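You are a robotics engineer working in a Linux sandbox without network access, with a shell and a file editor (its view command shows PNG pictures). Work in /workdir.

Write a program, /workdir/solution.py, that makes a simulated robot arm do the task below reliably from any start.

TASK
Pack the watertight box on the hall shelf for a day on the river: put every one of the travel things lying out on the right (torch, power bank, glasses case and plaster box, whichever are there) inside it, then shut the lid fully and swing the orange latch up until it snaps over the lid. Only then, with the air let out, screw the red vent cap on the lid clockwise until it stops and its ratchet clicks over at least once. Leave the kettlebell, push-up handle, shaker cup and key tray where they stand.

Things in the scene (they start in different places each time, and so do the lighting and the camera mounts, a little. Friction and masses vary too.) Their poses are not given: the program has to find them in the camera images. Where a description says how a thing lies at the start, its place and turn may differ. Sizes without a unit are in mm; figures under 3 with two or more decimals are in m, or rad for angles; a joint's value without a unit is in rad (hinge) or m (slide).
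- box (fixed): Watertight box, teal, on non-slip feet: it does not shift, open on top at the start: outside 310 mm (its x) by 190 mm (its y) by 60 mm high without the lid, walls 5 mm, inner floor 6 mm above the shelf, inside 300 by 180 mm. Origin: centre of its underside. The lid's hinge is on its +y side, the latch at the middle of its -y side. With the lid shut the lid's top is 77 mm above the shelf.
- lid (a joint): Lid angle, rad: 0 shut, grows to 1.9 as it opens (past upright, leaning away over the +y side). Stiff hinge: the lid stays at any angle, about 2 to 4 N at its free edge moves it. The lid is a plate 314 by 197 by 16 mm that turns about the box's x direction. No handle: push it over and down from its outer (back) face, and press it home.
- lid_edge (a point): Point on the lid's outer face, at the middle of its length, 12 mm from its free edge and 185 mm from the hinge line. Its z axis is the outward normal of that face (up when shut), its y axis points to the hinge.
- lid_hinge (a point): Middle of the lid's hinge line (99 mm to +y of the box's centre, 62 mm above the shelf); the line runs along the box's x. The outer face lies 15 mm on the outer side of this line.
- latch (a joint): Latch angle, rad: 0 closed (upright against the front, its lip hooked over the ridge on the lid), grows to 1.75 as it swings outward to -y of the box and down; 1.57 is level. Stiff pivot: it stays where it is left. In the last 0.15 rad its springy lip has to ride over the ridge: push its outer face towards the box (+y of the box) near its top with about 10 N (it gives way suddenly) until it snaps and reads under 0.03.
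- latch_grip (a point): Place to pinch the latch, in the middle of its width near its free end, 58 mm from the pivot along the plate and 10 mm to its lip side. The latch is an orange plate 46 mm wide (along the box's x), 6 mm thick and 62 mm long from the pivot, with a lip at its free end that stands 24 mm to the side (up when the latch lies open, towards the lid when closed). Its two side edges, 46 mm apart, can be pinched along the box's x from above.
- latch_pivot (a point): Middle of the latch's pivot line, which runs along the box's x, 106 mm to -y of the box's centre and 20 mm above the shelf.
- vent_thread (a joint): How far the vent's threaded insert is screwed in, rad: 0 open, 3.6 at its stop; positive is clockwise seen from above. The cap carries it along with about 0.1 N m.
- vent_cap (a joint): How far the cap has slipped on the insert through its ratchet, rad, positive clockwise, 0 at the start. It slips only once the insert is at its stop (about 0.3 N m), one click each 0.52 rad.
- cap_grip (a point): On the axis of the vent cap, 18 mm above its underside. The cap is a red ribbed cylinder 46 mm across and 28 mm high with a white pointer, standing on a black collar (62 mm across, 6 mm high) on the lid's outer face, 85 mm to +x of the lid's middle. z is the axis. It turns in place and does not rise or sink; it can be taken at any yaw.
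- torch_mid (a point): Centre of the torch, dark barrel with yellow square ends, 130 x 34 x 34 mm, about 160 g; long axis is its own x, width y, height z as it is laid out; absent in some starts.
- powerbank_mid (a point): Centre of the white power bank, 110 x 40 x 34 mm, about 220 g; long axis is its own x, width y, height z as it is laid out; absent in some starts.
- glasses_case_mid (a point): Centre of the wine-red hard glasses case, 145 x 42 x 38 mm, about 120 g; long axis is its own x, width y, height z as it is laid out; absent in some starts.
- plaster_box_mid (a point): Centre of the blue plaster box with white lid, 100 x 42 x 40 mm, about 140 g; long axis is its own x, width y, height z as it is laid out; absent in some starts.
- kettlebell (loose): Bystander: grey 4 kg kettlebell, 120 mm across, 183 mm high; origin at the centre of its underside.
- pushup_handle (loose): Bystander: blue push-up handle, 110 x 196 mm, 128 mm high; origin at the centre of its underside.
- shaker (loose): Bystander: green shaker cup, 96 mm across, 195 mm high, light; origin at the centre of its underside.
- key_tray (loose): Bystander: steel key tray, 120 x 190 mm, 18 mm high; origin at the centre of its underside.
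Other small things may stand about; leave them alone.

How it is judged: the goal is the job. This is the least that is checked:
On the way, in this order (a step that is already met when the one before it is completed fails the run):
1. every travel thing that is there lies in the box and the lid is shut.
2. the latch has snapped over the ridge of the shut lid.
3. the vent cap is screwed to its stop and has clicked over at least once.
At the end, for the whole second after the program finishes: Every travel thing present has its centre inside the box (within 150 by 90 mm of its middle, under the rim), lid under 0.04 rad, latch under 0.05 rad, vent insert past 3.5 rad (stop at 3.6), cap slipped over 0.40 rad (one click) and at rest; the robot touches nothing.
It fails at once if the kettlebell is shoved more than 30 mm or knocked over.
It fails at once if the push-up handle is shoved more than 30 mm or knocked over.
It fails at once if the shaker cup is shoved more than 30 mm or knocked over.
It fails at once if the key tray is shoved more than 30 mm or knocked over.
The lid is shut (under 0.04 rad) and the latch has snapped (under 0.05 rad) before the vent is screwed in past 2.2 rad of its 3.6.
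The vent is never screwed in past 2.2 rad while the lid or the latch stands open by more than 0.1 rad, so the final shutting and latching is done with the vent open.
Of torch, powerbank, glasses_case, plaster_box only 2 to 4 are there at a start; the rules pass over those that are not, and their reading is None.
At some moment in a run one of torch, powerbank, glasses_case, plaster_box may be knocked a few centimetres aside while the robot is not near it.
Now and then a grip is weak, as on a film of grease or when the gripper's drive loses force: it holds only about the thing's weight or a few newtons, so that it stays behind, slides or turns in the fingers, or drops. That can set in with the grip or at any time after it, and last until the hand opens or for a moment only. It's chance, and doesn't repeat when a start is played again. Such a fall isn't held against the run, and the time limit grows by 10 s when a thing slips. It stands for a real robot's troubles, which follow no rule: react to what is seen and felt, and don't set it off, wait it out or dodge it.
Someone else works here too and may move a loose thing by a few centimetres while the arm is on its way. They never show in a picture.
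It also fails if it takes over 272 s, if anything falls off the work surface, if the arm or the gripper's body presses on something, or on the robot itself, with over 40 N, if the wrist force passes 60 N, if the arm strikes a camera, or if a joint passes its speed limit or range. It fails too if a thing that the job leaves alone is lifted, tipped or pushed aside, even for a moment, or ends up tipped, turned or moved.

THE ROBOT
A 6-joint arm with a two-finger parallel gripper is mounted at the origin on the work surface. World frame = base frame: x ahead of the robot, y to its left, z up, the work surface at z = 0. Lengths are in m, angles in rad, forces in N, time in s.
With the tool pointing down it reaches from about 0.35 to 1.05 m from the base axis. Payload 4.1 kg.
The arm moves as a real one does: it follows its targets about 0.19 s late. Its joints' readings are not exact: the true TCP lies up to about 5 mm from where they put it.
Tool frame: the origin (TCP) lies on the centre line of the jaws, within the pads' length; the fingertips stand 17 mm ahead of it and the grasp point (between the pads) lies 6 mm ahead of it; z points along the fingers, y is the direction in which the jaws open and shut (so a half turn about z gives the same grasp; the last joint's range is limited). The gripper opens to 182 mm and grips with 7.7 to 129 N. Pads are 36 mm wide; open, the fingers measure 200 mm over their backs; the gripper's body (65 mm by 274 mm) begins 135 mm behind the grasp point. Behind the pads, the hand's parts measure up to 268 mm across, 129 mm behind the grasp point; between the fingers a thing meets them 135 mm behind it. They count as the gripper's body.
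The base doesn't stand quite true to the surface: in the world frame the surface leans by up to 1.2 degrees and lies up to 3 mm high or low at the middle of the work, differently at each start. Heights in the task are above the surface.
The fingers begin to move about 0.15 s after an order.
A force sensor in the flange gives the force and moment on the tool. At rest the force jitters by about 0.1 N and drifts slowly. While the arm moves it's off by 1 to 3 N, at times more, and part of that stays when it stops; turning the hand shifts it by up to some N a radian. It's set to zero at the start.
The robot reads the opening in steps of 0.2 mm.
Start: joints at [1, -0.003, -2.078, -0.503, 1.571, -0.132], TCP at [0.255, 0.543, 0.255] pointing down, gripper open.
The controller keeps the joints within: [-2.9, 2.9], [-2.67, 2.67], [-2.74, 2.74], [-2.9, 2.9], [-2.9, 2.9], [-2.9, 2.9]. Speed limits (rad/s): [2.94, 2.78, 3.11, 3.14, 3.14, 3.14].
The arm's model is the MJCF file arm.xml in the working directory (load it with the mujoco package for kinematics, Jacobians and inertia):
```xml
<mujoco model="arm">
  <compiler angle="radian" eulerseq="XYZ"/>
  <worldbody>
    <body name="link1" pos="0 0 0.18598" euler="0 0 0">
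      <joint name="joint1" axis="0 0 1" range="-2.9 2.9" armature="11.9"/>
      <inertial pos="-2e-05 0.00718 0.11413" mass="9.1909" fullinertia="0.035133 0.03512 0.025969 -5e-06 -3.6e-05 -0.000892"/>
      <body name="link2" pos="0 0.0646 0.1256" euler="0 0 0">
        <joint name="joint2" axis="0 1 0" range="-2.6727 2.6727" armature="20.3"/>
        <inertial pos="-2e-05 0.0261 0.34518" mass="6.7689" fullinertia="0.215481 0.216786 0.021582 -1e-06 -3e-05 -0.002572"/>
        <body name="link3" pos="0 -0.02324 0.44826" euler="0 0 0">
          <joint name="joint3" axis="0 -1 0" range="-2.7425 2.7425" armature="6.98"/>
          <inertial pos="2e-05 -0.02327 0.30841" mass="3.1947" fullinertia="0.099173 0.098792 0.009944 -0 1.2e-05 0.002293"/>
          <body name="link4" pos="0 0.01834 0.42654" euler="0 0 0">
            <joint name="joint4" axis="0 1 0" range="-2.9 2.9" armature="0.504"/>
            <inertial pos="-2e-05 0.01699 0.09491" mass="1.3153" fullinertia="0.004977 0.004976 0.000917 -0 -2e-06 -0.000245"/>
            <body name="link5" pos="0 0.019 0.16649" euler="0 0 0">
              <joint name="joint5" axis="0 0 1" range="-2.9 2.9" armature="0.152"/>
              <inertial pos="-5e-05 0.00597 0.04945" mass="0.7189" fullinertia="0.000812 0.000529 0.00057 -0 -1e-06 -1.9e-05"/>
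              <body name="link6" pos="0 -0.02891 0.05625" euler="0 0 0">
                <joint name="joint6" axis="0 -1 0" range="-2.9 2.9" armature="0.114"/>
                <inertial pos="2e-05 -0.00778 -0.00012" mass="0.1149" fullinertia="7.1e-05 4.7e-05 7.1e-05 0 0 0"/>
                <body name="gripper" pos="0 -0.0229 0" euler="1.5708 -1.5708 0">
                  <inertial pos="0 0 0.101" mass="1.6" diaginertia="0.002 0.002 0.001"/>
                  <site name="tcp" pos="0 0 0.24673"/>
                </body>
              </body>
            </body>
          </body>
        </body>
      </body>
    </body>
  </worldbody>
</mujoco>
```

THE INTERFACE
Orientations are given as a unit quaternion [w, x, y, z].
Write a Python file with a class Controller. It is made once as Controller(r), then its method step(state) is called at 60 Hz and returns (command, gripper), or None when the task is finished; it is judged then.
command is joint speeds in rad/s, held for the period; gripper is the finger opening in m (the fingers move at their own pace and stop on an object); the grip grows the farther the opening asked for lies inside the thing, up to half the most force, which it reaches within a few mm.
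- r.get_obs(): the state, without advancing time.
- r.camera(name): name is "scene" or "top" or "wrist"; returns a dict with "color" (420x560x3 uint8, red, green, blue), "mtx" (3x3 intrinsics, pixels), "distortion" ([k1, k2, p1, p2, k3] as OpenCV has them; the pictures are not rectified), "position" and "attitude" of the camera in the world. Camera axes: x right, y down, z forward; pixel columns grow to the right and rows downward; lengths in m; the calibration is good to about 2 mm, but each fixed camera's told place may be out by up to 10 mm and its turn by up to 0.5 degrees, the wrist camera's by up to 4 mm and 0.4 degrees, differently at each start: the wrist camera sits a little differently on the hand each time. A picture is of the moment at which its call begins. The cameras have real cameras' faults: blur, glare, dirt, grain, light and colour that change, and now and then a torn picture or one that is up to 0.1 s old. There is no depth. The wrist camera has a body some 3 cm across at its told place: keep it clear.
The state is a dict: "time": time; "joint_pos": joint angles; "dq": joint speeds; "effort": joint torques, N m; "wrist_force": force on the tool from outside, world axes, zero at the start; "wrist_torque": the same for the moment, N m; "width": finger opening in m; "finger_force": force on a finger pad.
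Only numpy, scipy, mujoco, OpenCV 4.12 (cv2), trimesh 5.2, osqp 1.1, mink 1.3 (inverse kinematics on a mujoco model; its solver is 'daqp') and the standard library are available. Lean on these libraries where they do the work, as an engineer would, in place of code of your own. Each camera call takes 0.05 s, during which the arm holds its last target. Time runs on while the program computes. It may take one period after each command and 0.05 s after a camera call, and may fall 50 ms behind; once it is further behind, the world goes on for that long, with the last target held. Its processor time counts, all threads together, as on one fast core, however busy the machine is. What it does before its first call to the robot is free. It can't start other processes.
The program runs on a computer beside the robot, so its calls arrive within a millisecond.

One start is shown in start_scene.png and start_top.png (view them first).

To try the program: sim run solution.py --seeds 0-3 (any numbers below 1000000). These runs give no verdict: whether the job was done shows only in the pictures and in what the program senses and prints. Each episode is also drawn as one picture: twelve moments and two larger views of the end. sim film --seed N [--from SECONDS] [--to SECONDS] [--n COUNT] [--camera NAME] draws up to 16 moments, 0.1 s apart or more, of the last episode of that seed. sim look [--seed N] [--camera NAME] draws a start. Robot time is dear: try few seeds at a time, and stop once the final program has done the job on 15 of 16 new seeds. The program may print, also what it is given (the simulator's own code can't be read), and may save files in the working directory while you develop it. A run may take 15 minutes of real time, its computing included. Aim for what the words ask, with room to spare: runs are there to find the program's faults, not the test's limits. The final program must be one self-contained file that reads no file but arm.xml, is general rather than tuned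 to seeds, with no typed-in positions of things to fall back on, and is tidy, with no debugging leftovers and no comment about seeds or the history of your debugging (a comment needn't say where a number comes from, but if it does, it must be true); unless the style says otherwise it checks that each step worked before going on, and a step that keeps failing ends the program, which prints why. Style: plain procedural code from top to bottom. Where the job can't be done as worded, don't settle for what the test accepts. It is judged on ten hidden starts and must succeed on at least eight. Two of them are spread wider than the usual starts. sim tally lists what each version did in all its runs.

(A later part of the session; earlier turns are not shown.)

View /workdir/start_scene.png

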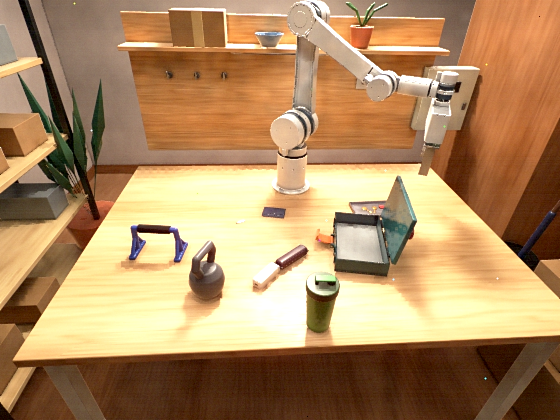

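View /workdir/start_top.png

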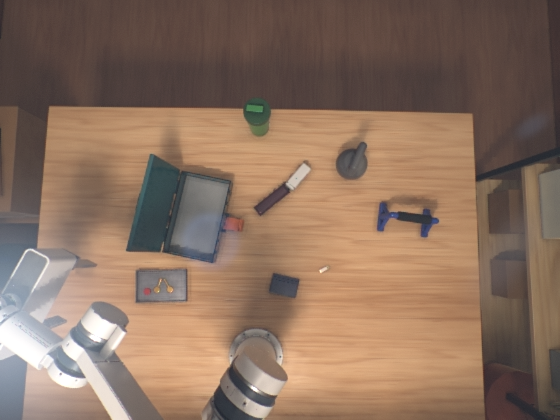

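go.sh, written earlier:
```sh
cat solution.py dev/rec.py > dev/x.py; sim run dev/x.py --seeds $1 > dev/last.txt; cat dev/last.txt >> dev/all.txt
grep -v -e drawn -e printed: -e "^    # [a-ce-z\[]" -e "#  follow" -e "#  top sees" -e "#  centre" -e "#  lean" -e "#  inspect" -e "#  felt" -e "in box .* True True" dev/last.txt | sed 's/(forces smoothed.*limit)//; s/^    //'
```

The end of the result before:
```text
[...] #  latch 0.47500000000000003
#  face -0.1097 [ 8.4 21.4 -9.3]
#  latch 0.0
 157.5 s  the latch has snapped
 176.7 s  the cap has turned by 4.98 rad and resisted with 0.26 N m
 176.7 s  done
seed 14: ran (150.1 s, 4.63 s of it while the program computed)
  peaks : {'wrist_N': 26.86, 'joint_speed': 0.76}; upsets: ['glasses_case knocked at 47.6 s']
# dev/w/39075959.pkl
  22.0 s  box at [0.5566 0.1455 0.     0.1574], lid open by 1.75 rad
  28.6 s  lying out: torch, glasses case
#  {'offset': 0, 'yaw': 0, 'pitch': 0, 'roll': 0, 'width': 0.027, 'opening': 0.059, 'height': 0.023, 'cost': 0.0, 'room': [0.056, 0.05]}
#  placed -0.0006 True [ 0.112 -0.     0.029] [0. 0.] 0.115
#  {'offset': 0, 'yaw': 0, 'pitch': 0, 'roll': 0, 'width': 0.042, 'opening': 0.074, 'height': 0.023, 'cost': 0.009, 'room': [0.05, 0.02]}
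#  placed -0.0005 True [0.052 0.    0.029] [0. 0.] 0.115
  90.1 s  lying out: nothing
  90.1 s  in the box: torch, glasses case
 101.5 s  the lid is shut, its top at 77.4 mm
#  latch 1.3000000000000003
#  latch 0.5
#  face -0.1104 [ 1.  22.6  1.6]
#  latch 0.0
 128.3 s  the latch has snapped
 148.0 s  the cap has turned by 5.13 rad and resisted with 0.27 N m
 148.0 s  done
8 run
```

```bash
cd /workdir; cat > dev/chk.py <<'E'
import sys; sys.path[:0]=['dev']
from off import *
import re
fs=re.findall(r'seed (\d+): .*?# (dev/w/\d+.pkl)',open('dev/last.txt').read(),re.S); rows=[]
for seed,f in fs:
    P,L=read(f); T=[p for p in P if p['mtx'][0,0]<400 and p['position'][2]>1.2]
    W=[p for p in P if p['mtx'][0,0]>400 and abs(p['info']['pose'][2]-.4)<.001]
    if len(W)<6: continue
    out=[]
    for t in W[-1]['info']['bystanders']:
        a=refine([view(p) for p in W[:3]],t['name'],t['pose'],.006); b=refine([view(p) for p in W[-3:]],t['name'],t['pose'],.006)
        out.append(f"{t['name']} {((b-a)*1e3)[[0,1,3]].round(0)}")
    print(seed,*out)
    B=[p for p in P if p['mtx'][0,0]>400 and abs(p['info']['pose'][2]-.3)<.001][-1]
    rows+=[W[1],W[-2],B,P[-1]]
sheet(rows[:32])
E
python dev/chk.py; ls pics | tail -20
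```

View /workdir/m0.png

```text
7 shaker [0. 0. 0.] push-up handle [ 0. -0.  0.] kettlebell [0. 0. 0.]
8 shaker [0. 0. 0.] push-up handle [-1. -0. -5.] kettlebell [-0.  1.  0.]
9 shaker [0. 0. 0.] push-up handle [ 0. -0.  0.] kettlebell [1. 0. 0.]
10 shaker [0. 1. 0.] push-up handle [0. 0. 0.] kettlebell [1. 0. 0.]
11 shaker [1. 0. 0.] push-up handle [0. 0. 0.] kettlebell [ 0. -1.  0.]
12 shaker [-0.  1.  0.] push-up handle [2. 2. 5.] kettlebell [ 1. -2.  0.]
13 shaker [-0.  0.  0.] push-up handle [0. 0. 0.] kettlebell [0. 0. 0.]
14 shaker [1. 0. 0.] push-up handle [0. 1. 5.] kettlebell [ 0. -1.  0.]
film_42_14.png
film_42_7.png
film_42_8.png
film_42_9.png
look_1.png
look_10.png
look_11.png
look_12.png
look_2.png
look_3.png
look_4.png
look_5.png
look_6.png
look_7.png
look_8.png
look_9.png
part_0_13.png
part_1_1.png
part_2_1.png
part_3_1.png
```

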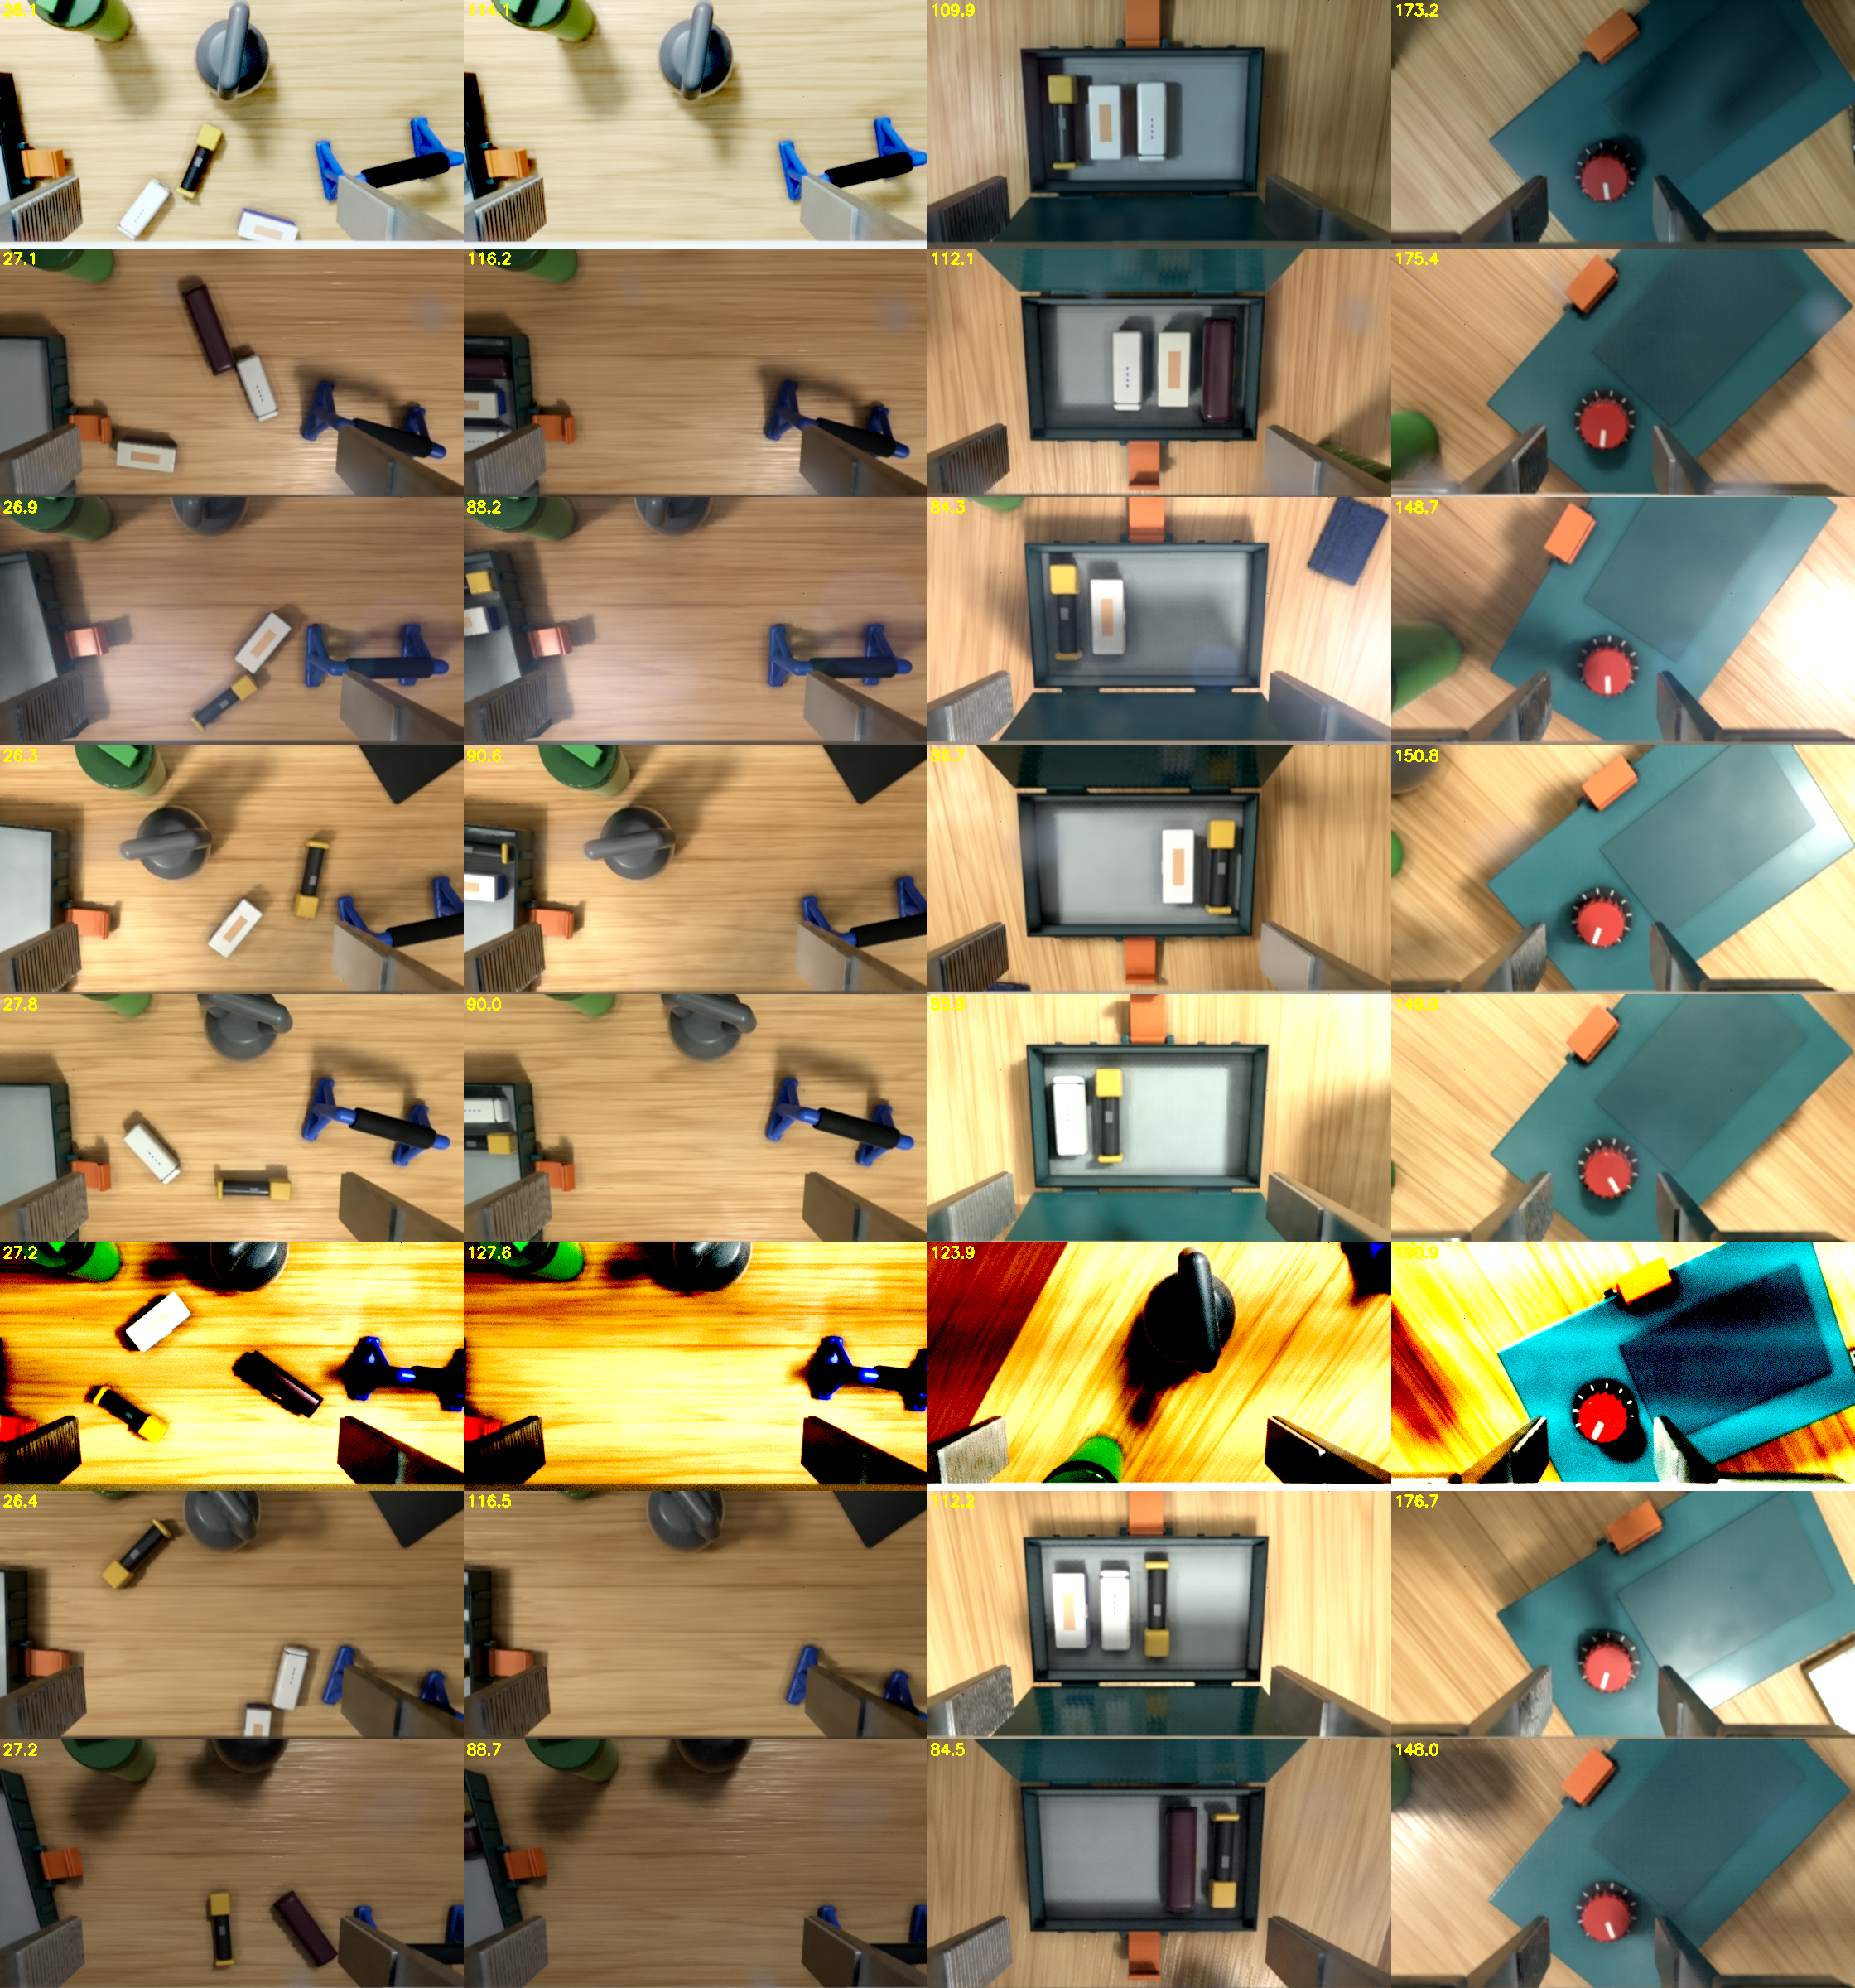

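```bash
cd /workdir; python - <<'E'
import sys; sys.path[:0]=['dev']
from ed import *
cut('def grip(','def holding','''def grip(squeeze, speed, least):
    """Close on a thing with a set force. False if the force does not come, the jaws shut to under `least` or one is blocked."""
    zero, settled = force(), 0
    while bot.state["finger_force"] < 4 and bot.opening > least - .004:
        bot.opening -= speed / RATE
        yield from command(bot.pose)
    bot.opening, bot.squeeze = bot.state["width"] - .0007, squeeze
    for _ in range(3 * RATE):
        yield from command(bot.pose)
        settled = settled + 1 if abs(bot.state["finger_force"] / squeeze - 1) < .3 else 0
        if settled > 12 or bot.state["width"] < least or np.linalg.norm(force() - zero) > 35:
            break
    return settled > 12 and holding(least)


''')
rep('''    bot.missing.add(thing.name.removeprefix("upturned "))
    if is_packed(thing) and not thing.in_the_way:
        return None
''','''    if thing.sure > SURE + .2:
        bot.missing.add(thing.kind)
    if is_packed(thing) and not thing.in_the_way:
        return None
''')
rep('''bot.missing.discard(thing.name.removeprefix("upturned "))''','''bot.missing.discard(thing.kind)''')
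rep('''    in_the_way: bool = False    # it must be laid anew to make room
''','''    in_the_way: bool = False    # it is in the box but must be laid anew

    @property
    def kind(self):
        return self.name.removeprefix("upturned ")
''')
cut('''    if (yield from grip(15, .025''','def carry_height','''    for _ in range(2):
        firm = yield from grip(15, .025, grasp.width - .012)
        width = bot.state["width"]
        if firm and width < grasp.width + .012:
            bot.missing.add(thing.kind)
            return grasp
        say(f"no firm grip on the {thing.name}, the fingers are {width * 1000:.0f} mm apart")
        yield from release(grasp.opening)
        if abs(width - grasp.width) > .012:
            break
    yield from move(above, .15)
    return None


''')
rep('''            thing.pose, thing.sure = thing_for(bot.last_held[None], grasp)[0] * (1, 1, 0, 1), SURE
            yield from release(grasp.opening)
            return''','''            thing.pose = thing_for(bot.last_held[None], grasp)[0] * (1, 1, 0, 1)
            thing.dropped = True
            yield from release(grasp.opening)
            yield from move(at_height(bot.pose[2] + .03), .1)
            yield from inspect(thing)
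            return''')
rep("    thing.laid = thing.tidy = False\n","    thing.laid = thing.tidy = thing.in_the_way = False\n")
rep('''    refused: int''','''    dropped: bool = False       # it has fallen, and may lie on any side
    refused: int''')
rep('''(thing.name == "plaster box" and thing.name in bot.missing)''','''(thing.name == "plaster box" and thing.dropped)''')
rep('''def inspect(thing, span):
    """Look at a thing from above and update its pose and its neighbours'. Returns the view, or None if it is not there."""''','''def inspect(thing):
    """Look at a thing from above and update its pose and its neighbours'. If it is not there, forget it and return None."""''')
rep("    sure = follow(view, thing, span)\n","    sure = follow(view, thing, .18 if thing.dropped else .11)\n")
rep('''SURE + .1 else SURE):
        return None''','''SURE + .1 else SURE):
        say(f"no {thing.name} there")
        bot.things.remove(thing)
        if thing.sure < SURE + .1:
            bot.refuted.append(thing)
        return None''')
cut('''    view = yield from inspect(thing, .16''','''    if thing.sure > SURE + .2:''','''    view = yield from inspect(thing)
    if view is None:
        return None
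''')
rep('''    thing.pose = thing_for(goal[None], grasp)[0]
    thing.tidy''','''    thing.pose, thing.dropped = thing_for(goal[None], grasp)[0], not thing.laid
    thing.tidy''')
cut('''    for name in TRAVEL_THINGS + [''','''        pose = search(views, name, np.array([.6''','''    # The two white things can be taken for each other, so they are looked for even if one of that name is packed.
    done = {thing.name for thing in bot.things if thing.laid} & {"torch", "glasses case"}
    for name in [name for name in TRAVEL_THINGS if name not in done] + ["upturned plaster box"] * ("plaster box" in bot.missing):
''')
cut('def next_thing','def pack(','''def next_thing():
    """The loose thing that is easiest to pack. Else one in the box that takes up room or may not lie flat. Else None."""
    loose = [thing for thing in bot.things if not is_packed(thing)]
    costs = {thing: grasp.cost for thing in loose if (grasp := plan_grasp(thing))}
    if costs:
        return min(costs, key=costs.get)
    for thing in bot.things:
        doubtful = not thing.laid and thing.sure < SURE + .1
        if is_packed(thing) and not thing.tidy and not thing.in_the_way and (loose or doubtful) and plan_grasp(thing):
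            thing.in_the_way = True
            return thing
    return min(loose, key=lambda thing: thing.refused, default=None)


''')
save()
E
cat > dev/inj.py <<'E'

_rng=np.random.default_rng(); _stow=stow; _n=[0]; _inj={}
def stow(thing,grasp):
    _n[0]+=1
    if _n[0] in _WHICH: _inj.update(t=bot.state['time']+_rng.uniform(*_WHEN),mode=_rng.choice(_MODES),on=False)
    yield from _stow(thing,grasp)
    _inj.clear()
_cmd=command
def command(pose):
    if _inj and bot.state['time']>_inj['t'] and bot.squeeze:
        if not _inj['on']: _inj['on']=True; say(f"INJECT {_inj['mode']} at {in_box_frame(tcp()).round(3)}")
        if _inj['mode']=='weak': bot.squeeze=.9
        else:
            for v,o in _cmd(pose): yield v,bot.state['width']+.0004
            return
    yield from _cmd(pose)
E
cat > goi.sh <<'E'
(cat solution.py; echo "$2"; cat dev/inj.py dev/rec.py) > dev/x.py; sim run dev/x.py --seeds $1 > dev/last.txt; cat dev/last.txt >> dev/all.txt
grep -v -e drawn -e printed: -e "^    # [a-ce-z\[]" -e "#  top sees" -e "#  centre" -e "#  lean" -e "#  felt" -e "#  latch" -e "#  face" -e "in box .* True True" dev/last.txt | sed 's/(forces smoothed.*limit)//; s/^    //'
E
sh goi.sh 20-23 "_WHICH=(2,);_WHEN=(2.2,4.2);_MODES=['drop']"
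```

```text
seed 20: ran (156.79 s, 9.39 s of it while the program computed)
  peaks : {'wrist_N': 27.24, 'joint_speed': 0.76}; upsets: ['powerbank was moved 26 mm at 34.7 s']
# dev/w/38905992.pkl
  22.2 s  box at [ 0.5601  0.1489  0.     -0.1384], lid open by 1.84 rad
  29.0 s  lying out: glasses case, power bank
#  inspect power bank 0.94
#  follow glasses case 0.79 0.81 [-1.  6.  0. 25.]
#  follow push-up handle 0.46 0.48 [   0.    6.    0. 3082.]
#  follow power bank 0.24 0.74 [-24.  17.   0.  25.]
  35.8 s  the power bank has been moved
#  {'offset': 0, 'yaw': 3.142, 'pitch': 0, 'roll': 0, 'width': 0.04, 'opening': 0.072, 'height': 0.023, 'cost': 0.018, 'room': [0.05, 0.02]}
#  placed 0.0001 True [ 0.108 -0.     0.029] [0. 0.] 0.115
#  follow glasses case 0.81 0.81 [  1.   1.   0. -23.]
#  inspect glasses case 0.81
#  {'offset': 0.03, 'yaw': 3.142, 'pitch': -0.4, 'roll': -0.22, 'width': 0.042, 'opening': 0.074, 'height': 0.035, 'cost': 1.191, 'room': [0.05, 0.024]}
#  follow power bank 0.67 0.72 [ 1.00e+00 -1.00e+01  0.00e+00  6.26e+03]
  75.7 s  INJECT drop at [ 0.042 -0.051  0.11 ]
  75.9 s  the glasses case slipped out of the fingers
#  follow glasses case 0.74 0.81 [   5.   12.    0. 3164.]
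#  inspect glasses case 0.74
#  in box glasses case 0.82 [0.044 0.006 0.   ] False True
  85.8 s  lying out: glasses case
#  follow glasses case 0.61 0.67 [ 16.  -2.   0. -32.]
#  inspect glasses case 0.61
  89.3 s  no glasses case there
  93.8 s  lying out: nothing
  93.8 s  in the box: glasses case, power bank
 105.6 s  the lid is shut, its top at 77.3 mm
 133.9 s  the latch has snapped
 154.7 s  the cap has turned by 4.86 rad and resisted with 0.30 N m
 154.7 s  done
seed 21: ran (172.69 s, 7.17 s of it while the program computed)
  peaks : {'wrist_N': 25.21, 'joint_speed': 0.76}; upsets: ['torch knocked at 55.5 s']
# dev/w/42729590.pkl
  21.3 s  box at [0.511  0.1514 0.     0.1197], lid open by 1.69 rad
  27.9 s  lying out: torch, glasses case, plaster box
#  inspect torch 0.93
#  follow glasses case 0.68 0.73 [-11.   1.   0.  10.]
#  {'offset': 0, 'yaw': 3.142, 'pitch': 0, 'roll': 0, 'width': 0.027, 'opening': 0.059, 'height': 0.023, 'cost': 0.001, 'room': [0.054, 0.05]}
#  placed -0.0005 True [0.112 0.    0.029] [0. 0.] 0.115
#  follow torch 0.61 0.83 [  12.   -9.    0. 6231.]
#  inspect plaster box 0.96
#  {'offset': -0.015, 'yaw': 3.142, 'pitch': 0, 'roll': 0, 'width': 0.042, 'opening': 0.074, 'height': 0.023, 'cost': 0.183, 'room': [0.05, 0.056]}
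#  follow torch 0.53 0.52 [  3.  -1.   0. -54.]
  73.0 s  INJECT drop at [ 0.05  -0.067  0.118]
  73.4 s  the plaster box slipped out of the fingers
#  follow plaster box 0.67 0.87 [-1.000e+00  1.200e+01  0.000e+00  6.159e+03]
#  follow upturned plaster box 0.87 0.24 [-180.  -65.    0. 1180.]
#  inspect plaster box 0.87
#  follow torch 0.64 0.64 [ 0.  1.  0. 31.]
#  follow torch 0.73 0.69 [ 0.  1.  0. 31.]
#  in box plaster box 0.87 [ 0.054 -0.012  0.   ] False True
#  follow glasses case 0.66 0.66 [ 1.  4.  0. 10.]
#  inspect glasses case 0.66
#  {'offset': 0, 'yaw': 0, 'pitch': 0, 'roll': -0.11, 'width': 0.042, 'opening': 0.074, 'height': 0.025, 'cost': 0.276, 'room': [0.034, 0.028]}
#  follow torch 0.54 0.52 [15.  1.  0. 38.]
#  placed 0.0014 True [-0.012 -0.     0.031] [0. 0.] 0.115
#  follow torch 0.79 0.8 [ 1.  1.  0. -8.]
#  follow glasses case 0.72 0.86 [-14.  -2.   0.   6.]
#  in box plaster box 0.88 [ 0.054 -0.012  0.   ] False True
 113.0 s  lying out: nothing
 113.0 s  in the box: torch, glasses case, plaster box
 124.0 s  the lid is shut, its top at 77.2 mm
 151.7 s  the latch has snapped
 170.6 s  the cap has turned by 5.01 rad and resisted with 0.29 N m
 170.6 s  done
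seed 22: ran (200.62 s, 9.02 s of it while the program computed)
  peaks : {'wrist_N': 25.57, 'joint_speed': 0.76}
# dev/w/38458038.pkl
  21.7 s  box at [0.4812 0.1351 0.     0.0991], lid open by 1.87 rad
  28.4 s  lying out: torch, glasses case, plaster box, power bank
#  inspect power bank 0.93
#  follow torch 0.7 0.69 [ 0. -1.  0. -5.]
#  {'offset': 0, 'yaw': 0, 'pitch': 0, 'roll': 0, 'width': 0.04, 'opening': 0.072, 'height': 0.023, 'cost': 0.0, 'room': [0.036, 0.05]}
#  placed -0.0005 True [ 0.108 -0.     0.029] [0. 0.] 0.115
#  follow torch 0.65 0.65 [ 1.  1.  0. -5.]
#  inspect torch 0.65
#  follow torch 0.73 0.73 [-3.  2.  0.  3.]
#  {'offset': 0, 'yaw': 0, 'pitch': 0, 'roll': 0, 'width': 0.027, 'opening': 0.059, 'height': 0.023, 'cost': 0.0, 'room': [0.05, 0.05]}
#  follow power bank 0.77 0.8 [ 8. -5.  0. 12.]
  72.3 s  INJECT drop at [-0.124 -0.396  0.117]
  74.1 s  the torch slipped out of the fingers
#  follow torch 0.2 0.78 [ 15.  17.   0. -30.]
#  inspect torch 0.78
#  follow torch 0.76 0.76 [0. 0. 0. 8.]
#  inspect torch 0.76
#  follow torch 0.76 0.76 [-3.  1.  0. -8.]
#  {'offset': 0, 'yaw': 0, 'pitch': 0, 'roll': 0, 'width': 0.027, 'opening': 0.059, 'height': 0.023, 'cost': 0.0, 'room': [0.029, 0.05]}
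#  follow power bank 0.78 0.8 [ 8. -5.  0. 12.]
#  placed -0.0008 True [0.052 0.    0.029] [0. 0.] 0.115
#  follow torch 0.81 0.81 [ 2. -1.  0. -8.]
#  inspect plaster box 0.87
#  {'offset': 0, 'yaw': 0, 'pitch': 0, 'roll': 0, 'width': 0.042, 'opening': 0.074, 'height': 0.023, 'cost': 0.001, 'room': [0.057, 0.042]}
#  follow torch 0.62 0.62 [  -6.   -5.    0. -147.]
#  follow power bank 0.8 0.81 [ 7. -4.  0.  3.]
#  placed -0.0007 True [-0.008  0.     0.029] [0. 0.] 0.115
#  follow torch 0.82 0.82 [ 2. -2.  0. -8.]
#  follow glasses case 0.32 0.57 [-81. -71.   0. -86.]
#  inspect glasses case 0.57
 134.6 s  no glasses case there
 139.6 s  lying out: nothing
 139.6 s  in the box: torch, plaster box, power bank
 151.2 s  the lid is shut, its top at 77.2 mm
 179.6 s  the latch has snapped
 198.6 s  the cap has turned by 4.98 rad and resisted with 0.24 N m
 198.6 s  done
seed 23: ran (174.11 s, 6.34 s of it while the program computed)
  peaks : {'wrist_N': 34.28, 'joint_speed': 0.76}; upsets: ['glasses_case knocked at 32.9 s', 'torch was moved 27 mm at 34.5 s']
# dev/w/38514866.pkl
  21.6 s  box at [ 0.5046  0.2346  0.     -0.1747], lid open by 1.81 rad
  28.5 s  lying out: torch, glasses case
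#  follow glasses case -0.07 0.82 [-31. -40.   0.   4.]
#  inspect glasses case 0.82
#  follow glasses case 0.26 1.04 [-13. -14.   0. -28.]
  35.5 s  the glasses case has been moved
#  {'offset': 0, 'yaw': 3.142, 'pitch': 0, 'roll': 0, 'width': 0.042, 'opening': 0.074, 'height': 0.023, 'cost': 0.001, 'room': [0.05, 0.05]}
#  placed -0.0004 True [0.104 0.    0.029] [0. 0.] 0.115
#  follow glasses case 0.75 0.75 [-2.000e+00  5.000e+00  0.000e+00  6.301e+03]
#  follow torch -0.06 1.07 [22. 18.  0. -9.]
#  inspect torch 1.07
#  {'offset': 0, 'yaw': 0, 'pitch': 0, 'roll': 0, 'width': 0.027, 'opening': 0.059, 'height': 0.023, 'cost': 0.0, 'room': [0.05, 0.021]}
#  follow glasses case 0.76 0.76 [ 3.000e+00 -0.000e+00  0.000e+00  6.294e+03]
  74.7 s  INJECT drop at [ 0.13  -0.52   0.117]
  76.6 s  the torch slipped out of the fingers
#  follow torch -0.33 0.97 [-5.000e+00  5.500e+01  0.000e+00  6.182e+03]
#  inspect torch 0.97
#  inspect torch 1.05
#  {'offset': 0, 'yaw': 0, 'pitch': 0, 'roll': 0, 'width': 0.027, 'opening': 0.059, 'height': 0.023, 'cost': 0.0, 'room': [0.05, 0.066]}
#  follow glasses case 0.76 0.76 [ 2.000e+00 -0.000e+00  0.000e+00  6.287e+03]
#  placed -0.0003 True [ 0.044 -0.     0.029] [0. 0.] 0.115
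#  follow torch 0.67 0.67 [ 0.000e+00 -1.000e+00  0.000e+00  6.276e+03]
#  follow glasses case 0.66 0.66 [-2.000e+00  5.000e+00  0.000e+00  6.308e+03]
 112.2 s  lying out: nothing
 112.2 s  in the box: torch, glasses case
 123.6 s  the lid is shut, its top at 77.3 mm
 151.9 s  the latch has snapped
 172.0 s  the cap has turned by 5.13 rad and resisted with 0.32 N m
 172.0 s  done
4 run
```

```bash
cd /workdir && ls && wc -l solution.py && cat solution.py | sed -n 1,480p
```

```bash
cd /workdir && sed -n 481,900p solution.py
```

```bash
cd /workdir && sed -n 901,1300p solution.py; cat go.sh goi.sh; cat dev/off.py dev/chk.py
```

```text
arm.xml
dev
go.sh
goi.sh
m.png
m0.png
m1.png
m2.png
pics
solution.py
start_scene.png
start_top.png
1279 solution.py
"""Pack the watertight box, shut its lid, snap the latch and screw down the vent cap.

The job is the procedure `job` near the end of the file. Procedures that take robot time are
generators which yield one command per control period.

Once the box's floor has been touched, all places are in the shelf's frame (z = 0 on the shelf).
A thing's pose is (x, y, height of its underside, yaw), the hand's is (x, y, z, yaw, pitch, roll).
"""
from dataclasses import dataclass
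from itertools import product
from types import SimpleNamespace

import cv2
import mink
import mujoco
import numpy as np
from scipy.ndimage import gaussian_filter1d, map_coordinates
from scipy.spatial.transform import Rotation

cv2.setNumThreads(1)

RATE = 60
TIP = .017          # fingertips ahead of the TCP
WIDE_OPEN = .182
TRAVEL = .3         # TCP height at which the fingertips clear everything, the open lid included
CREEP = .007        # speed at which a hard contact can still be felt in time
FLOOR, RIM, LID_TOP = .006, .06, .077
SIZES = {"torch": (.13, .034, .034), "glasses case": (.145, .042, .038),
         "plaster box": (.1, .042, .04), "power bank": (.11, .04, .034)}
TRAVEL_THINGS = list(SIZES)
SIZES["upturned plaster box"] = SIZES["plaster box"]
BARREL = .027       # the torch is gripped by its barrel
SURE = .62          # quality of a match from which a thing counts as seen
UP = np.array([0., 0., 1.])

bot = SimpleNamespace()     # the robot's state and all that is known about the scene


class Failure(Exception):
    """A step kept failing."""


@dataclass(eq=False)
class Thing:
    name: str
    pose: np.ndarray
    sure: float                 # quality of its match in the pictures
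    laid: bool = False          # it was felt to lie down on the box's floor
    tidy: bool = False          # it lies across the box, where it was put
    dropped: bool = False       # it has fallen, and may lie on any side
    refused: int = 0            # how often no grasp was found for it
    in_the_way: bool = False    # it is in the box but must be laid anew

    @property
    def kind(self):
        return self.name.removeprefix("upturned ")


def say(text):
    print(f"{bot.state['time']:6.1f} s  {text}")


def wrap(angle, period=2 * np.pi):
    return (angle + period / 2) % period - period / 2


def lattice(*axes):
    return np.stack(np.meshgrid(*axes, indexing="ij"), -1).reshape(-1, len(axes))


def spread(poses, xy, z):
    """Points (xy, z) of a thing's own frame on the shelf, for each of the thing's poses."""
    c, s = np.cos(poses[:, 3:]), np.sin(poses[:, 3:])
    return np.stack([poses[:, :1] + c * xy[:, 0] - s * xy[:, 1],
                     poses[:, 1:2] + s * xy[:, 0] + c * xy[:, 1], poses[:, 2:3] + z], -1)


def placed(pose, points):
    points = np.reshape(points, (-1, 3))
    return spread(np.array([pose]), points[:, :2], points[:, 2])[0]


def on_box(x, y, z, yaw=0., pitch=0., roll=0.):
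    """Hand pose given in the box's frame."""
    return np.r_[placed(bot.box, (x, y, z))[0], bot.box[3] + yaw, pitch, roll]


def in_box_frame(point):
    return Rotation.from_euler("z", -bot.box[3]).apply(point[:3] - bot.box[:3])


def lid_point(angle, along, out):
    """(y, z) in the box's frame of a point on the lid, given from the hinge line."""
    return .099 - along * np.cos(angle) + out * np.sin(angle), .062 + along * np.sin(angle) + out * np.cos(angle)


def latch_point(angle, along, lip):
    """(y, z) in the box's frame of a point on the latch, given from the pivot line."""
    return -.106 - along * np.sin(angle) + lip * np.cos(angle), .02 + along * np.cos(angle) + lip * np.sin(angle)


# ------------------------------------------------------------------ what the things look like

# A colour is (lightness, blue minus red, green minus both), in logarithms relative to the wood around.
TO_COLOUR = np.float32([[1 / 3, 1 / 3, 1 / 3], [-1, 0, 1], [-.5, 1, -.5]])
COLOURS = {  # lower corner, then upper corner of each colour's range
    "white": (-.2, .15, -.2, 1.5, 1., .08),
    "floor": (-1.2, .2, -.2, .7, 1., .1),
    "tan": (-.3, -.3, -.2, 1.1, .3, .05),
    "wine": (-2.5, -.1, -.6, -.3, 1., -.06),
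    "black": (-2.5, .15, -.2, -.35, 1.1, .08),
    "grey": (-2., .25, -.2, -.1, 1.1, .08),
    "yellow": (-.7, -1.5, .04, .6, -.1, .6),
    "orange": (-.9, -1.5, -.5, .5, -.12, -.03),
    "green": (-2., -.3, .15, .4, 1.1, 1.5),
    "teal": (-2.5, .5, -.15, 0., 2.2, .5),
    "blue": (-2., .7, -.9, .2, 2.8, -.1),
}
# Weights on the step in colour from the outside of an outline to its inside.
WHITER, DARKER, YELLOWER = (3, 3, 0), (-2, 0, 0), (0, -2, 5)
TEALER, ORANGER, GREENER, BLUER = (-1.1, 1, .7), (0, -2, -4), (0, 0, 3), (0, 1, 0)


def side(a, b, far, near, contrast, count):
    """Outline from a to b with the thing on its left: at height `near` if it faces the camera, else at `far`."""
    a, b = np.array(a), np.array(b)
    along = (b - a) / np.linalg.norm(b - a)
    return [[*(a + u * (b - a)), far, near, along[1], -along[0], *contrast] for u in np.linspace(.1, .9, count)]


def rectangle(x0, x1, y0, y1, far, near, contrast, counts=(8, 4)):
    corners = [(x0, y0), (x1, y0), (x1, y1), (x0, y1)]
    return [side(corners[i], corners[(i + 1) % 4], far, near, contrast, counts[i % 2]) for i in range(4)]


def circle(radius, z, contrast):
    return [[radius * np.cos(a), radius * np.sin(a), z, z, np.cos(a), np.sin(a), *contrast]
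            for a in np.linspace(0, 2 * np.pi, 24, endpoint=False)]


def patch(colour, xs, ys, z):
    return [[x, y, z, *COLOURS[colour]] for x in xs for y in ys]


def make_model(sides, patches, period, fill=.22, handicap=0.):
    """How a thing looks. It repeats after a turn by `period`, and the first patch's colour covers at least `fill`
    of its middle. `handicap` is taken off the score of a look that other things match easily."""
    edges = np.float32(np.vstack(sides))
    weights = np.float32(np.concatenate([np.full(len(spots), 1 / len(spots) / len(patches)) for spots in patches]))
    return SimpleNamespace(edges=edges, spots=np.float32(np.vstack(patches)), weights=weights, period=period,
                           fill=fill, handicap=handicap, size=np.abs(edges[:, :2]).max())


MODELS = {
    "torch": make_model(
        rectangle(-.057, .031, -.0135, .0135, .017, .017, DARKER, (7, 3))
        + rectangle(.031, .065, -.017, .017, .034, .01, YELLOWER, (3, 4))[:3]
        + [side((-.065, .017), (-.065, -.017), .03, .01, YELLOWER, 3)],
        [patch("black", (-.045, -.03, -.015, .023), (-.005, .005), .028),
         patch("yellow", (.041, .055), (-.009, .009), .034) + patch("yellow", (-.061,), (-.009, .009), .03)], 2 * np.pi),
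    "glasses case": make_model(
        rectangle(-.0725, .0725, -.021, .021, .032, .004, (-1.5, 0, -3)),
        [patch("wine", (-.058, -.035, -.012, .012, .035, .058), (-.011, .011), .038)], np.pi),
    "plaster box": make_model(
        rectangle(-.05, .05, -.021, .021, .04, .036, (3.5, 1.5, 0)),
        [patch("white", (-.04, -.033, .033, .04), (-.012, 0, .012), .04),
         patch("tan", (-.015, 0, .015), (0,), .04)], np.pi, handicap=.27),
    "upturned plaster box": make_model(
        rectangle(-.05, .05, -.019, .019, .04, .004, (-1, 1.5, -1)),
        [patch("blue", (-.036, -.012, .012, .036), (-.008, .008), .04)], np.pi),
    "power bank": make_model(
        rectangle(-.055, .055, -.02, .02, .031, .008, WHITER),
        [patch("white", (-.04, -.025, .025, .04), (-.01, .01), .034),
         patch("white", (-.015, 0, .015), (-.005, .005), .034)], np.pi, handicap=.27),
    "box": make_model(
        [side((-.155, -.095), (-.035, -.095), RIM, 0, TEALER, 10), side((.035, -.095), (.155, -.095), RIM, 0, TEALER, 10),
         side((.155, -.095), (.155, .095), RIM, 0, TEALER, 12), side((-.155, .095), (-.155, -.095), RIM, 0, TEALER, 12),
         side((.045, .095), (-.045, .095), RIM, RIM, TEALER, 6),
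         *(side((x + .02, .095), (x - .02, .095), RIM, RIM, TEALER, 3) for x in (-.135, .135)),
         side((-.023, -.11), (-.023, -.165), .02, .015, ORANGER, 5), side((.023, -.165), (.023, -.11), .02, .015, ORANGER, 5),
         *rectangle(-.15, .15, -.09, .09, FLOOR, RIM, (1.2, -.6, 0), (5, 4))],
        [patch("floor", (-.09, 0, .09), (-.04, .04), FLOOR), patch("orange", (-.01, .01), (-.135, -.15), .02),
         patch("teal", (-.12, -.04, .04, .12), (.11,), .14)], 2 * np.pi, .4),
    "shaker": make_model(
        circle(.048, .175, GREENER),
        [patch("green", (-.025, 0, .025), (-.025, 0, .025), .18), patch("green", (-.015, .015), (-.015, .015), .04)], 0, .4),
    "kettlebell": make_model(
        circle(.06, .06, (-1, 1.5, 0)), [patch("grey", (-.033, 0, .033), (-.033, 0, .033), .09)], 0, .4),
    "push-up handle": make_model(
        rectangle(-.055, .055, -.098, -.072, .01, .005, BLUER, (5, 2))
        + rectangle(-.055, .055, .072, .098, .01, .005, BLUER, (5, 2))
        + rectangle(-.016, .016, -.06, .06, .112, .112, DARKER, (1, 5))[1::2],
        [patch("blue", (-.04, -.02, .02, .04), (-.085, .085), .012),
         patch("black", (0,), (-.04, -.02, 0, .02, .04), .12)], np.pi, .03),
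}


# ------------------------------------------------------------------ the room the things take up

def block(low, high, step=.007):
    """Points on the faces of a cuboid."""
    points = lattice(*(np.linspace(a, b, int((b - a) / step) + 2) for a, b in zip(low, high)))
    return points[(np.isclose(points, low) | np.isclose(points, high)).any(1)]


def turned(radii, heights):
    """Points on an upright round body with this profile."""
    z, angle = lattice(np.linspace(heights[0], heights[-1], 20), np.linspace(0, 2 * np.pi, 40)).T
    radius = np.interp(z, heights, radii)
    return np.c_[radius * np.cos(angle), radius * np.sin(angle), z]


SHAPES = {name: [block((-l / 2, -w / 2, 0), (l / 2, w / 2, h))] for name, (l, w, h) in SIZES.items()}
SHAPES["shaker"] = [turned((.038, .049, .049), (0, .15, .195))]
SHAPES["kettlebell"] = [turned((.04, .06, .06, .05, .063, .063), (0, .04, .08, .11, .14, .183))]
SHAPES["push-up handle"] = [block((-.017, -.098, .095), (.017, .098, .128))] + [
    part for y in (-.085, .085) for part in (block((-.055, y - .013, 0), (.055, y + .013, .035)),
                                             block((-.025, y - .013, .035), (.025, y + .013, .1)))]
WALLS = ([block((-.155, y, 0), (.155, y + .005, RIM)) for y in (-.095, .09)]
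         + [block((x, -.095, 0), (x + .005, .095, RIM)) for x in (-.155, .15)])


def lid_shape(angle):
    x, along, out = block((-.157, 0, -.001), (.157, .197, .015), .012).T
    return np.column_stack([x, *lid_point(angle, along, out)])


def latch_shape(angle):
    parts = block((-.023, 0, -.003), (.023, .062, .003), .01), block((-.023, .06, -.003), (.023, .066, .024), .01)
    return [np.column_stack([p[:, 0], *latch_point(angle, p[:, 1], p[:, 2])]) for p in parts]


def box_shape():
    return [np.vstack(WALLS), lid_shape(bot.lid), *latch_shape(bot.latch)]


def obstacles(but=None, box=True):
    """Points on everything that stands about, with the margin to keep from each in a fourth column."""
    parts = [(placed(bot.box, np.vstack(box_shape())), 0.)] if box else []
    parts += [(placed(t.pose, np.vstack(SHAPES[t.name])), .003 * (t.laid and not t.tidy)) for t in bot.things if t is not but]
    parts += [(placed(t.pose, np.vstack(SHAPES[t.name])), .005) for t in bot.bystanders]
    return np.vstack([np.c_[points, np.full(len(points), margin)] for points, margin in parts])


def attitude(poses):
    return Rotation.from_euler("ZYX", np.asarray(poses)[..., 3:]).as_matrix() * [1, -1, -1]


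def distance(points, origins, turns, centre, half):
    """Least distance from the obstacle points to a cuboid, for each pose of its frame; mirrored in its y."""
    middle = origins + turns @ np.multiply(centre, (1, 0, 1))
    reach = np.abs(turns) @ np.add(half, (0, centre[1], 0)) + .05
    near = points[((points[:, :3] > (middle - reach).min(0)) & (points[:, :3] < (middle + reach).max(0))).all(1)]
    least = np.full(len(origins), .05)
    for i in range(len(origins) if len(near) else 0):
        beyond = np.abs(np.abs((near[:, :3] - middle[i]) @ turns[i]) - (0, centre[1], 0)) - half
        gaps = np.linalg.norm(np.maximum(beyond, 0), axis=1) + np.minimum(beyond.max(1), 0)
        least[i] = (gaps - near[:, 3]).min()
    return least


def finger_room(points, poses, opening, closed=None):
    """Room around the fingers, and around the space they sweep if they close to `closed`."""
    inner, outer = (opening if closed is None else closed) / 2, opening / 2 + .01
    return distance(points, poses[:, :3], attitude(poses), (0, (inner + outer) / 2, -.054), (.018, (outer - inner) / 2, .071))


def body_room(points, poses):
    body = distance(points, poses[:, :3], attitude(poses), (0, 0, -.19), (.033, .137, .067))
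    camera = distance(points, poses[:, :3], attitude(poses), (.069, 0, -.228), (.02, .03, .02))
    return np.minimum(body, camera)


def thing_room(points, name, poses):
    half = np.array(SIZES[name]) / 2
    return distance(points, poses[:, :3], Rotation.from_euler("z", poses[:, 3:]).as_matrix(), (0, 0, half[2]), half)


# ------------------------------------------------------------------ finding things in pictures

def project(view, points):
    p = (points - np.float32(view.place)) @ np.float32(view.mtx @ view.turn.T).T
    return p[..., :2] / np.maximum(p[..., 2:], 1e-3)


def outline_of(view, points):
    return cv2.convexHull(np.int32(np.round(np.clip(project(view, points), -9999, 9999))))


def without(view, parts):
    """A copy of the view in which these convex parts are blanked out."""
    image = view.image.copy()
    for points in parts:
        cv2.fillConvexPoly(image, outline_of(view, points), (0, 0, 0, 0))
    return SimpleNamespace(**{**vars(view), "image": image})


def parts_of(things):
    return [placed(thing.pose, part) for thing in things for part in SHAPES[thing.name]]


def make_view(shots, hidden):
    """Merge pictures from one place into a view: three colour channels and a fourth that is 1 where it is usable."""
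    shot = shots[-1]
    rgb = np.median([s["color"] for s in shots], axis=0).astype(np.float32)
    if np.any(shot["distortion"]):
        rgb = cv2.undistort(rgb, shot["mtx"], shot["distortion"])
    rgb = cv2.GaussianBlur(rgb, (0, 0), .6)
    colour = np.log(rgb + 22) @ TO_COLOUR.T
    # In a dark picture a lower black level keeps dark things apart from their shadows.
    black = np.clip(.15 * np.median(rgb[:280:4, ::4]), 4, 22)
    colour[..., 0] = np.log(rgb.mean(2) + black) * np.interp(black, (4, 16), (.7, 1))
    turn = Rotation.from_quat(shot["attitude"], scalar_first=True).as_matrix()
    view = without(SimpleNamespace(image=np.dstack([colour, np.ones_like(rgb[..., 0])]), mtx=shot["mtx"],
                                   turn=turn, place=np.array(shot["position"])), hidden)
    small = cv2.resize(view.image, None, fx=.125, fy=.125, interpolation=cv2.INTER_AREA)
    wood = cv2.inRange(small, (0, -.95, -.04, .99), (9, -.2, .2, 2)) * np.exp(2 * (small[..., 0] - 6)) + 1e-6
    sums = np.dstack([small[..., :3] * wood[..., None], wood])
    sums = cv2.GaussianBlur(sums, (0, 0), 5) + .02 * cv2.GaussianBlur(sums, (0, 0), 20)
    view.image[..., :3] -= cv2.resize(sums[..., :3] / sums[..., 3:], rgb.shape[1::-1])
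    return view


def sample(view, points):
    """Colour at an (n, m, 3) array of points, and whether each is in sight."""
    got = cv2.remap(view.image, np.float32(project(view, points)), None, cv2.INTER_LINEAR)
    return got[..., :3], got[..., 3] > .99


def likeness(colour, limits):
    inside = np.minimum(colour - limits[..., :3], limits[..., 3:] - colour) / np.float32([.3, .2, .08])
    return np.clip(np.minimum(np.minimum(inside[..., 0], inside[..., 1]), inside[..., 2]) + .5, 0, 1)


def colour_match(view, model, poses):
    colour, seen = sample(view, spread(poses, model.spots[:, :2], model.spots[:, 2]))
    return ((2 * likeness(colour, model.spots[:, 3:]) - 1) * seen) @ model.weights


def outline_match(view, model, poses, reach):
    """How strongly the outline shows (-1 to 1) across +-reach, and the share of it that is in sight."""
    e = model.edges
    c, s = np.cos(poses[:, 3:]), np.sin(poses[:, 3:])
    dx, dy = np.float32(view.place[0]) - poses[:, :1], np.float32(view.place[1]) - poses[:, 1:2]
    facing = (c * dx + s * dy - e[:, 0]) * e[:, 4] + (c * dy - s * dx - e[:, 1]) * e[:, 5] > 0
    z = np.where(facing, e[:, 3], e[:, 2])
    inner, seen_in = sample(view, spread(poses, e[:, :2] - reach * e[:, 4:6], z))
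    outer, seen_out = sample(view, spread(poses, e[:, :2] + reach * e[:, 4:6], z))
    seen = np.float32(seen_in & seen_out)
    step = np.einsum("nmk,mk->nm", inner - outer, e[:, 6:])
    return (seen * step / (np.abs(step) + .6)).mean(1), seen.mean(1)


def in_batches(function, poses):
    return np.concatenate([function(part) for part in np.array_split(np.float32(poses), len(poses) // 4000 + 1)])


def score(views, model, poses, reach=.003):
    return in_batches(lambda part: sum(outline_match(view, model, part, reach)[0] + .35 * colour_match(view, model, part)
                                       for view in views), poses)


def quality(views, name, pose):
    """Score in the view that shows the thing best: near 1 for a clear match, under 0.5 for a chance one."""
    if pose is None:
        return -1.
    return max(score([view], MODELS[name], [pose])[0] for view in views) - MODELS[name].handicap


def refine(views, name, pose, span=.004):
    """The best pose among those that shift no part of the thing by much more than `span`."""
    model = MODELS[name]
    for step, count in ((.002, round(span / .002)), (.001, 1), (.0005, 1)):
        k = np.arange(-count, count + 1)
        poses = pose + step * lattice(k, k, [0], k / model.size if model.period else [0])
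        pose = poses[np.argmax(score(views, model, poses, max(1.25 * step, .002)))]
    return pose


def search(views, name, centre, span, step=.006, allowed=None):
    """The best of the `allowed` poses within +-span of centre (x, y, height of the underside), or None."""
    model = MODELS[name]
    xs, ys = (np.arange(-s, s + 1e-9, step) for s in np.broadcast_to(span, 2))
    grid = np.float32(lattice(xs, ys, [0]) + centre[:3]).reshape(len(xs), len(ys), 3)
    key = model.spots[0]
    samples = [sample(view, grid + np.float32(key[2] * UP)) for view in views]
    like = np.max([likeness(colour, key[3:]) * seen for colour, seen in samples], axis=0)
    width = 2 * int(np.hypot(*key[:2]) / step / 1.5) + 1
    places = grid[cv2.blur(like, (width, width)) > model.fill]
    yaws = np.arange(0, model.period + 1e-9, 1.6 * step / model.size)
    poses = np.c_[np.repeat(places, len(yaws), axis=0), np.tile(yaws, len(places))]
    if allowed and len(poses):
        poses = poses[allowed(poses)]
    if not len(poses):
        return None
    colours = in_batches(lambda part: sum(colour_match(view, model, part) for view in views), poses)
    poses = poses[np.argsort(-colours)[:12000]]
    scores, found = score(views, model, poses, step), []
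    for _ in range(3):
        best = poses[np.argmax(scores)]
        found.append(refine(views, name, best, min(2 * step, .014)))
        scores[np.linalg.norm(poses[:, :2] - best[:2], axis=1) < .02] = -np.inf
    return found[np.argmax(score(views, model, found))]


def fit_box_and_mount(views):
    """The box's pose, and the wrist camera's offset from its told place, that together best explain these views."""
    model, offsets = MODELS["box"], np.arange(-.036, .0361, .002)
    boxes = lattice(*[np.arange(-.026, .0261, .002)] * 2)
    mounts = lattice(*[np.arange(-.008, .0081, .002)] * 2)
    best = (-np.inf,)
    for yaw in np.arange(-.06, .061, .015):
        total = 0
        for view in views:
            scores = score([view], model, bot.box + lattice(offsets, offsets, [0], [yaw]), .0025)
            seen_at = boxes[:, None] - mounts @ view.tool[:2, :2].T
            total = total + map_coordinates(scores.reshape(len(offsets), -1), np.moveaxis((seen_at - offsets[0]) / .002, -1, 0), order=1)
        box, mount = np.unravel_index(np.argmax(total), total.shape)
        best = max(best, (total.max(), yaw, box, mount))
    _, yaw, box, mount = best
    fits = np.array([refine([view], "box", bot.box + np.r_[boxes[box] - view.tool[:2, :2] @ mounts[mount], 0, yaw], .002)
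                     for view in views])
    equations = np.vstack([np.c_[np.eye(2), -view.tool[:2, :2]] for view in views])
    solution = np.linalg.lstsq(equations, fits[:, :2].ravel())[0]
    misfit = np.abs(equations @ solution - fits[:, :2].ravel()).max()
    return np.r_[solution[:2], 0, np.median(fits[:, 3])], np.r_[solution[2:], 0], misfit


def lid_angle(views):
    """The open lid's angle, from the outline of its free edge."""
    def match(angle):
        y, z = lid_point(angle, .197, .015)
        edge = make_model([side((.157, y), (-.157, y), z, z, TEALER, 12)], [patch("teal", (0,), (y,), z)], 0)
        return sum(outline_match(view, edge, np.float32([bot.box]), .003)[0][0] for view in views)
    return max(np.arange(1.45, 1.92, .015), key=match)


def latch_angle(views, least=0.):
    """The angle at which the latch's silhouette best fits the orange in these views."""
    angles = np.arange(least, 1.76, .025)
    shapes = [[placed(bot.box, part) for part in latch_shape(angle)] for angle in angles]
    total = np.zeros(len(angles))
    for view in views:
        orange = np.tanh(np.maximum(view.image[..., :3] @ np.float32(ORANGER) - .15, 0))
        gain = (orange - cv2.GaussianBlur(orange, (0, 0), 2)) * cv2.erode(view.image[..., 3], np.ones((9, 9)))
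        for i, parts in enumerate(shapes):
            mask = np.zeros(gain.shape, np.uint8)
            for part in parts:
                cv2.fillConvexPoly(mask, outline_of(view, part), 1)
            total[i] += gain[mask > 0].sum()
    return angles[np.argmax(total)]


def pointer_angle(view):
    """Direction of the white pointer on the red cap, counterclockwise from the box's x."""
    angles = np.arange(0, 2 * np.pi, .03)
    radius, angle = lattice(np.linspace(.009, .018, 7), angles).T
    ring = placed(bot.box, np.c_[.085 + radius * np.cos(angle), radius * np.sin(angle), 0 * angle + LID_TOP + .034])
    whiteness = (sample(view, ring.reshape(7, -1, 3))[0] @ (2, 0, 1)).mean(0)
    return angles[np.argmax(gaussian_filter1d(whiteness, 4, mode="wrap"))]


# ------------------------------------------------------------------ moving and sensing

ARM = mujoco.MjModel.from_xml_path("arm.xml")
CONFIG = mink.Configuration(ARM)
JOINT_LIMITS = ARM.jnt_range[:, 1] - .015
TASK = mink.FrameTask("tcp", "site", 1., 1.)


def hand_in_world():
    CONFIG.update(bot.state["joint_pos"])
    return CONFIG.data.site_xpos[0].copy(), CONFIG.data.site_xmat[0].reshape(3, 3).copy()


def tcp():
    return (hand_in_world()[0] - bot.origin) @ bot.level


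def force():
```

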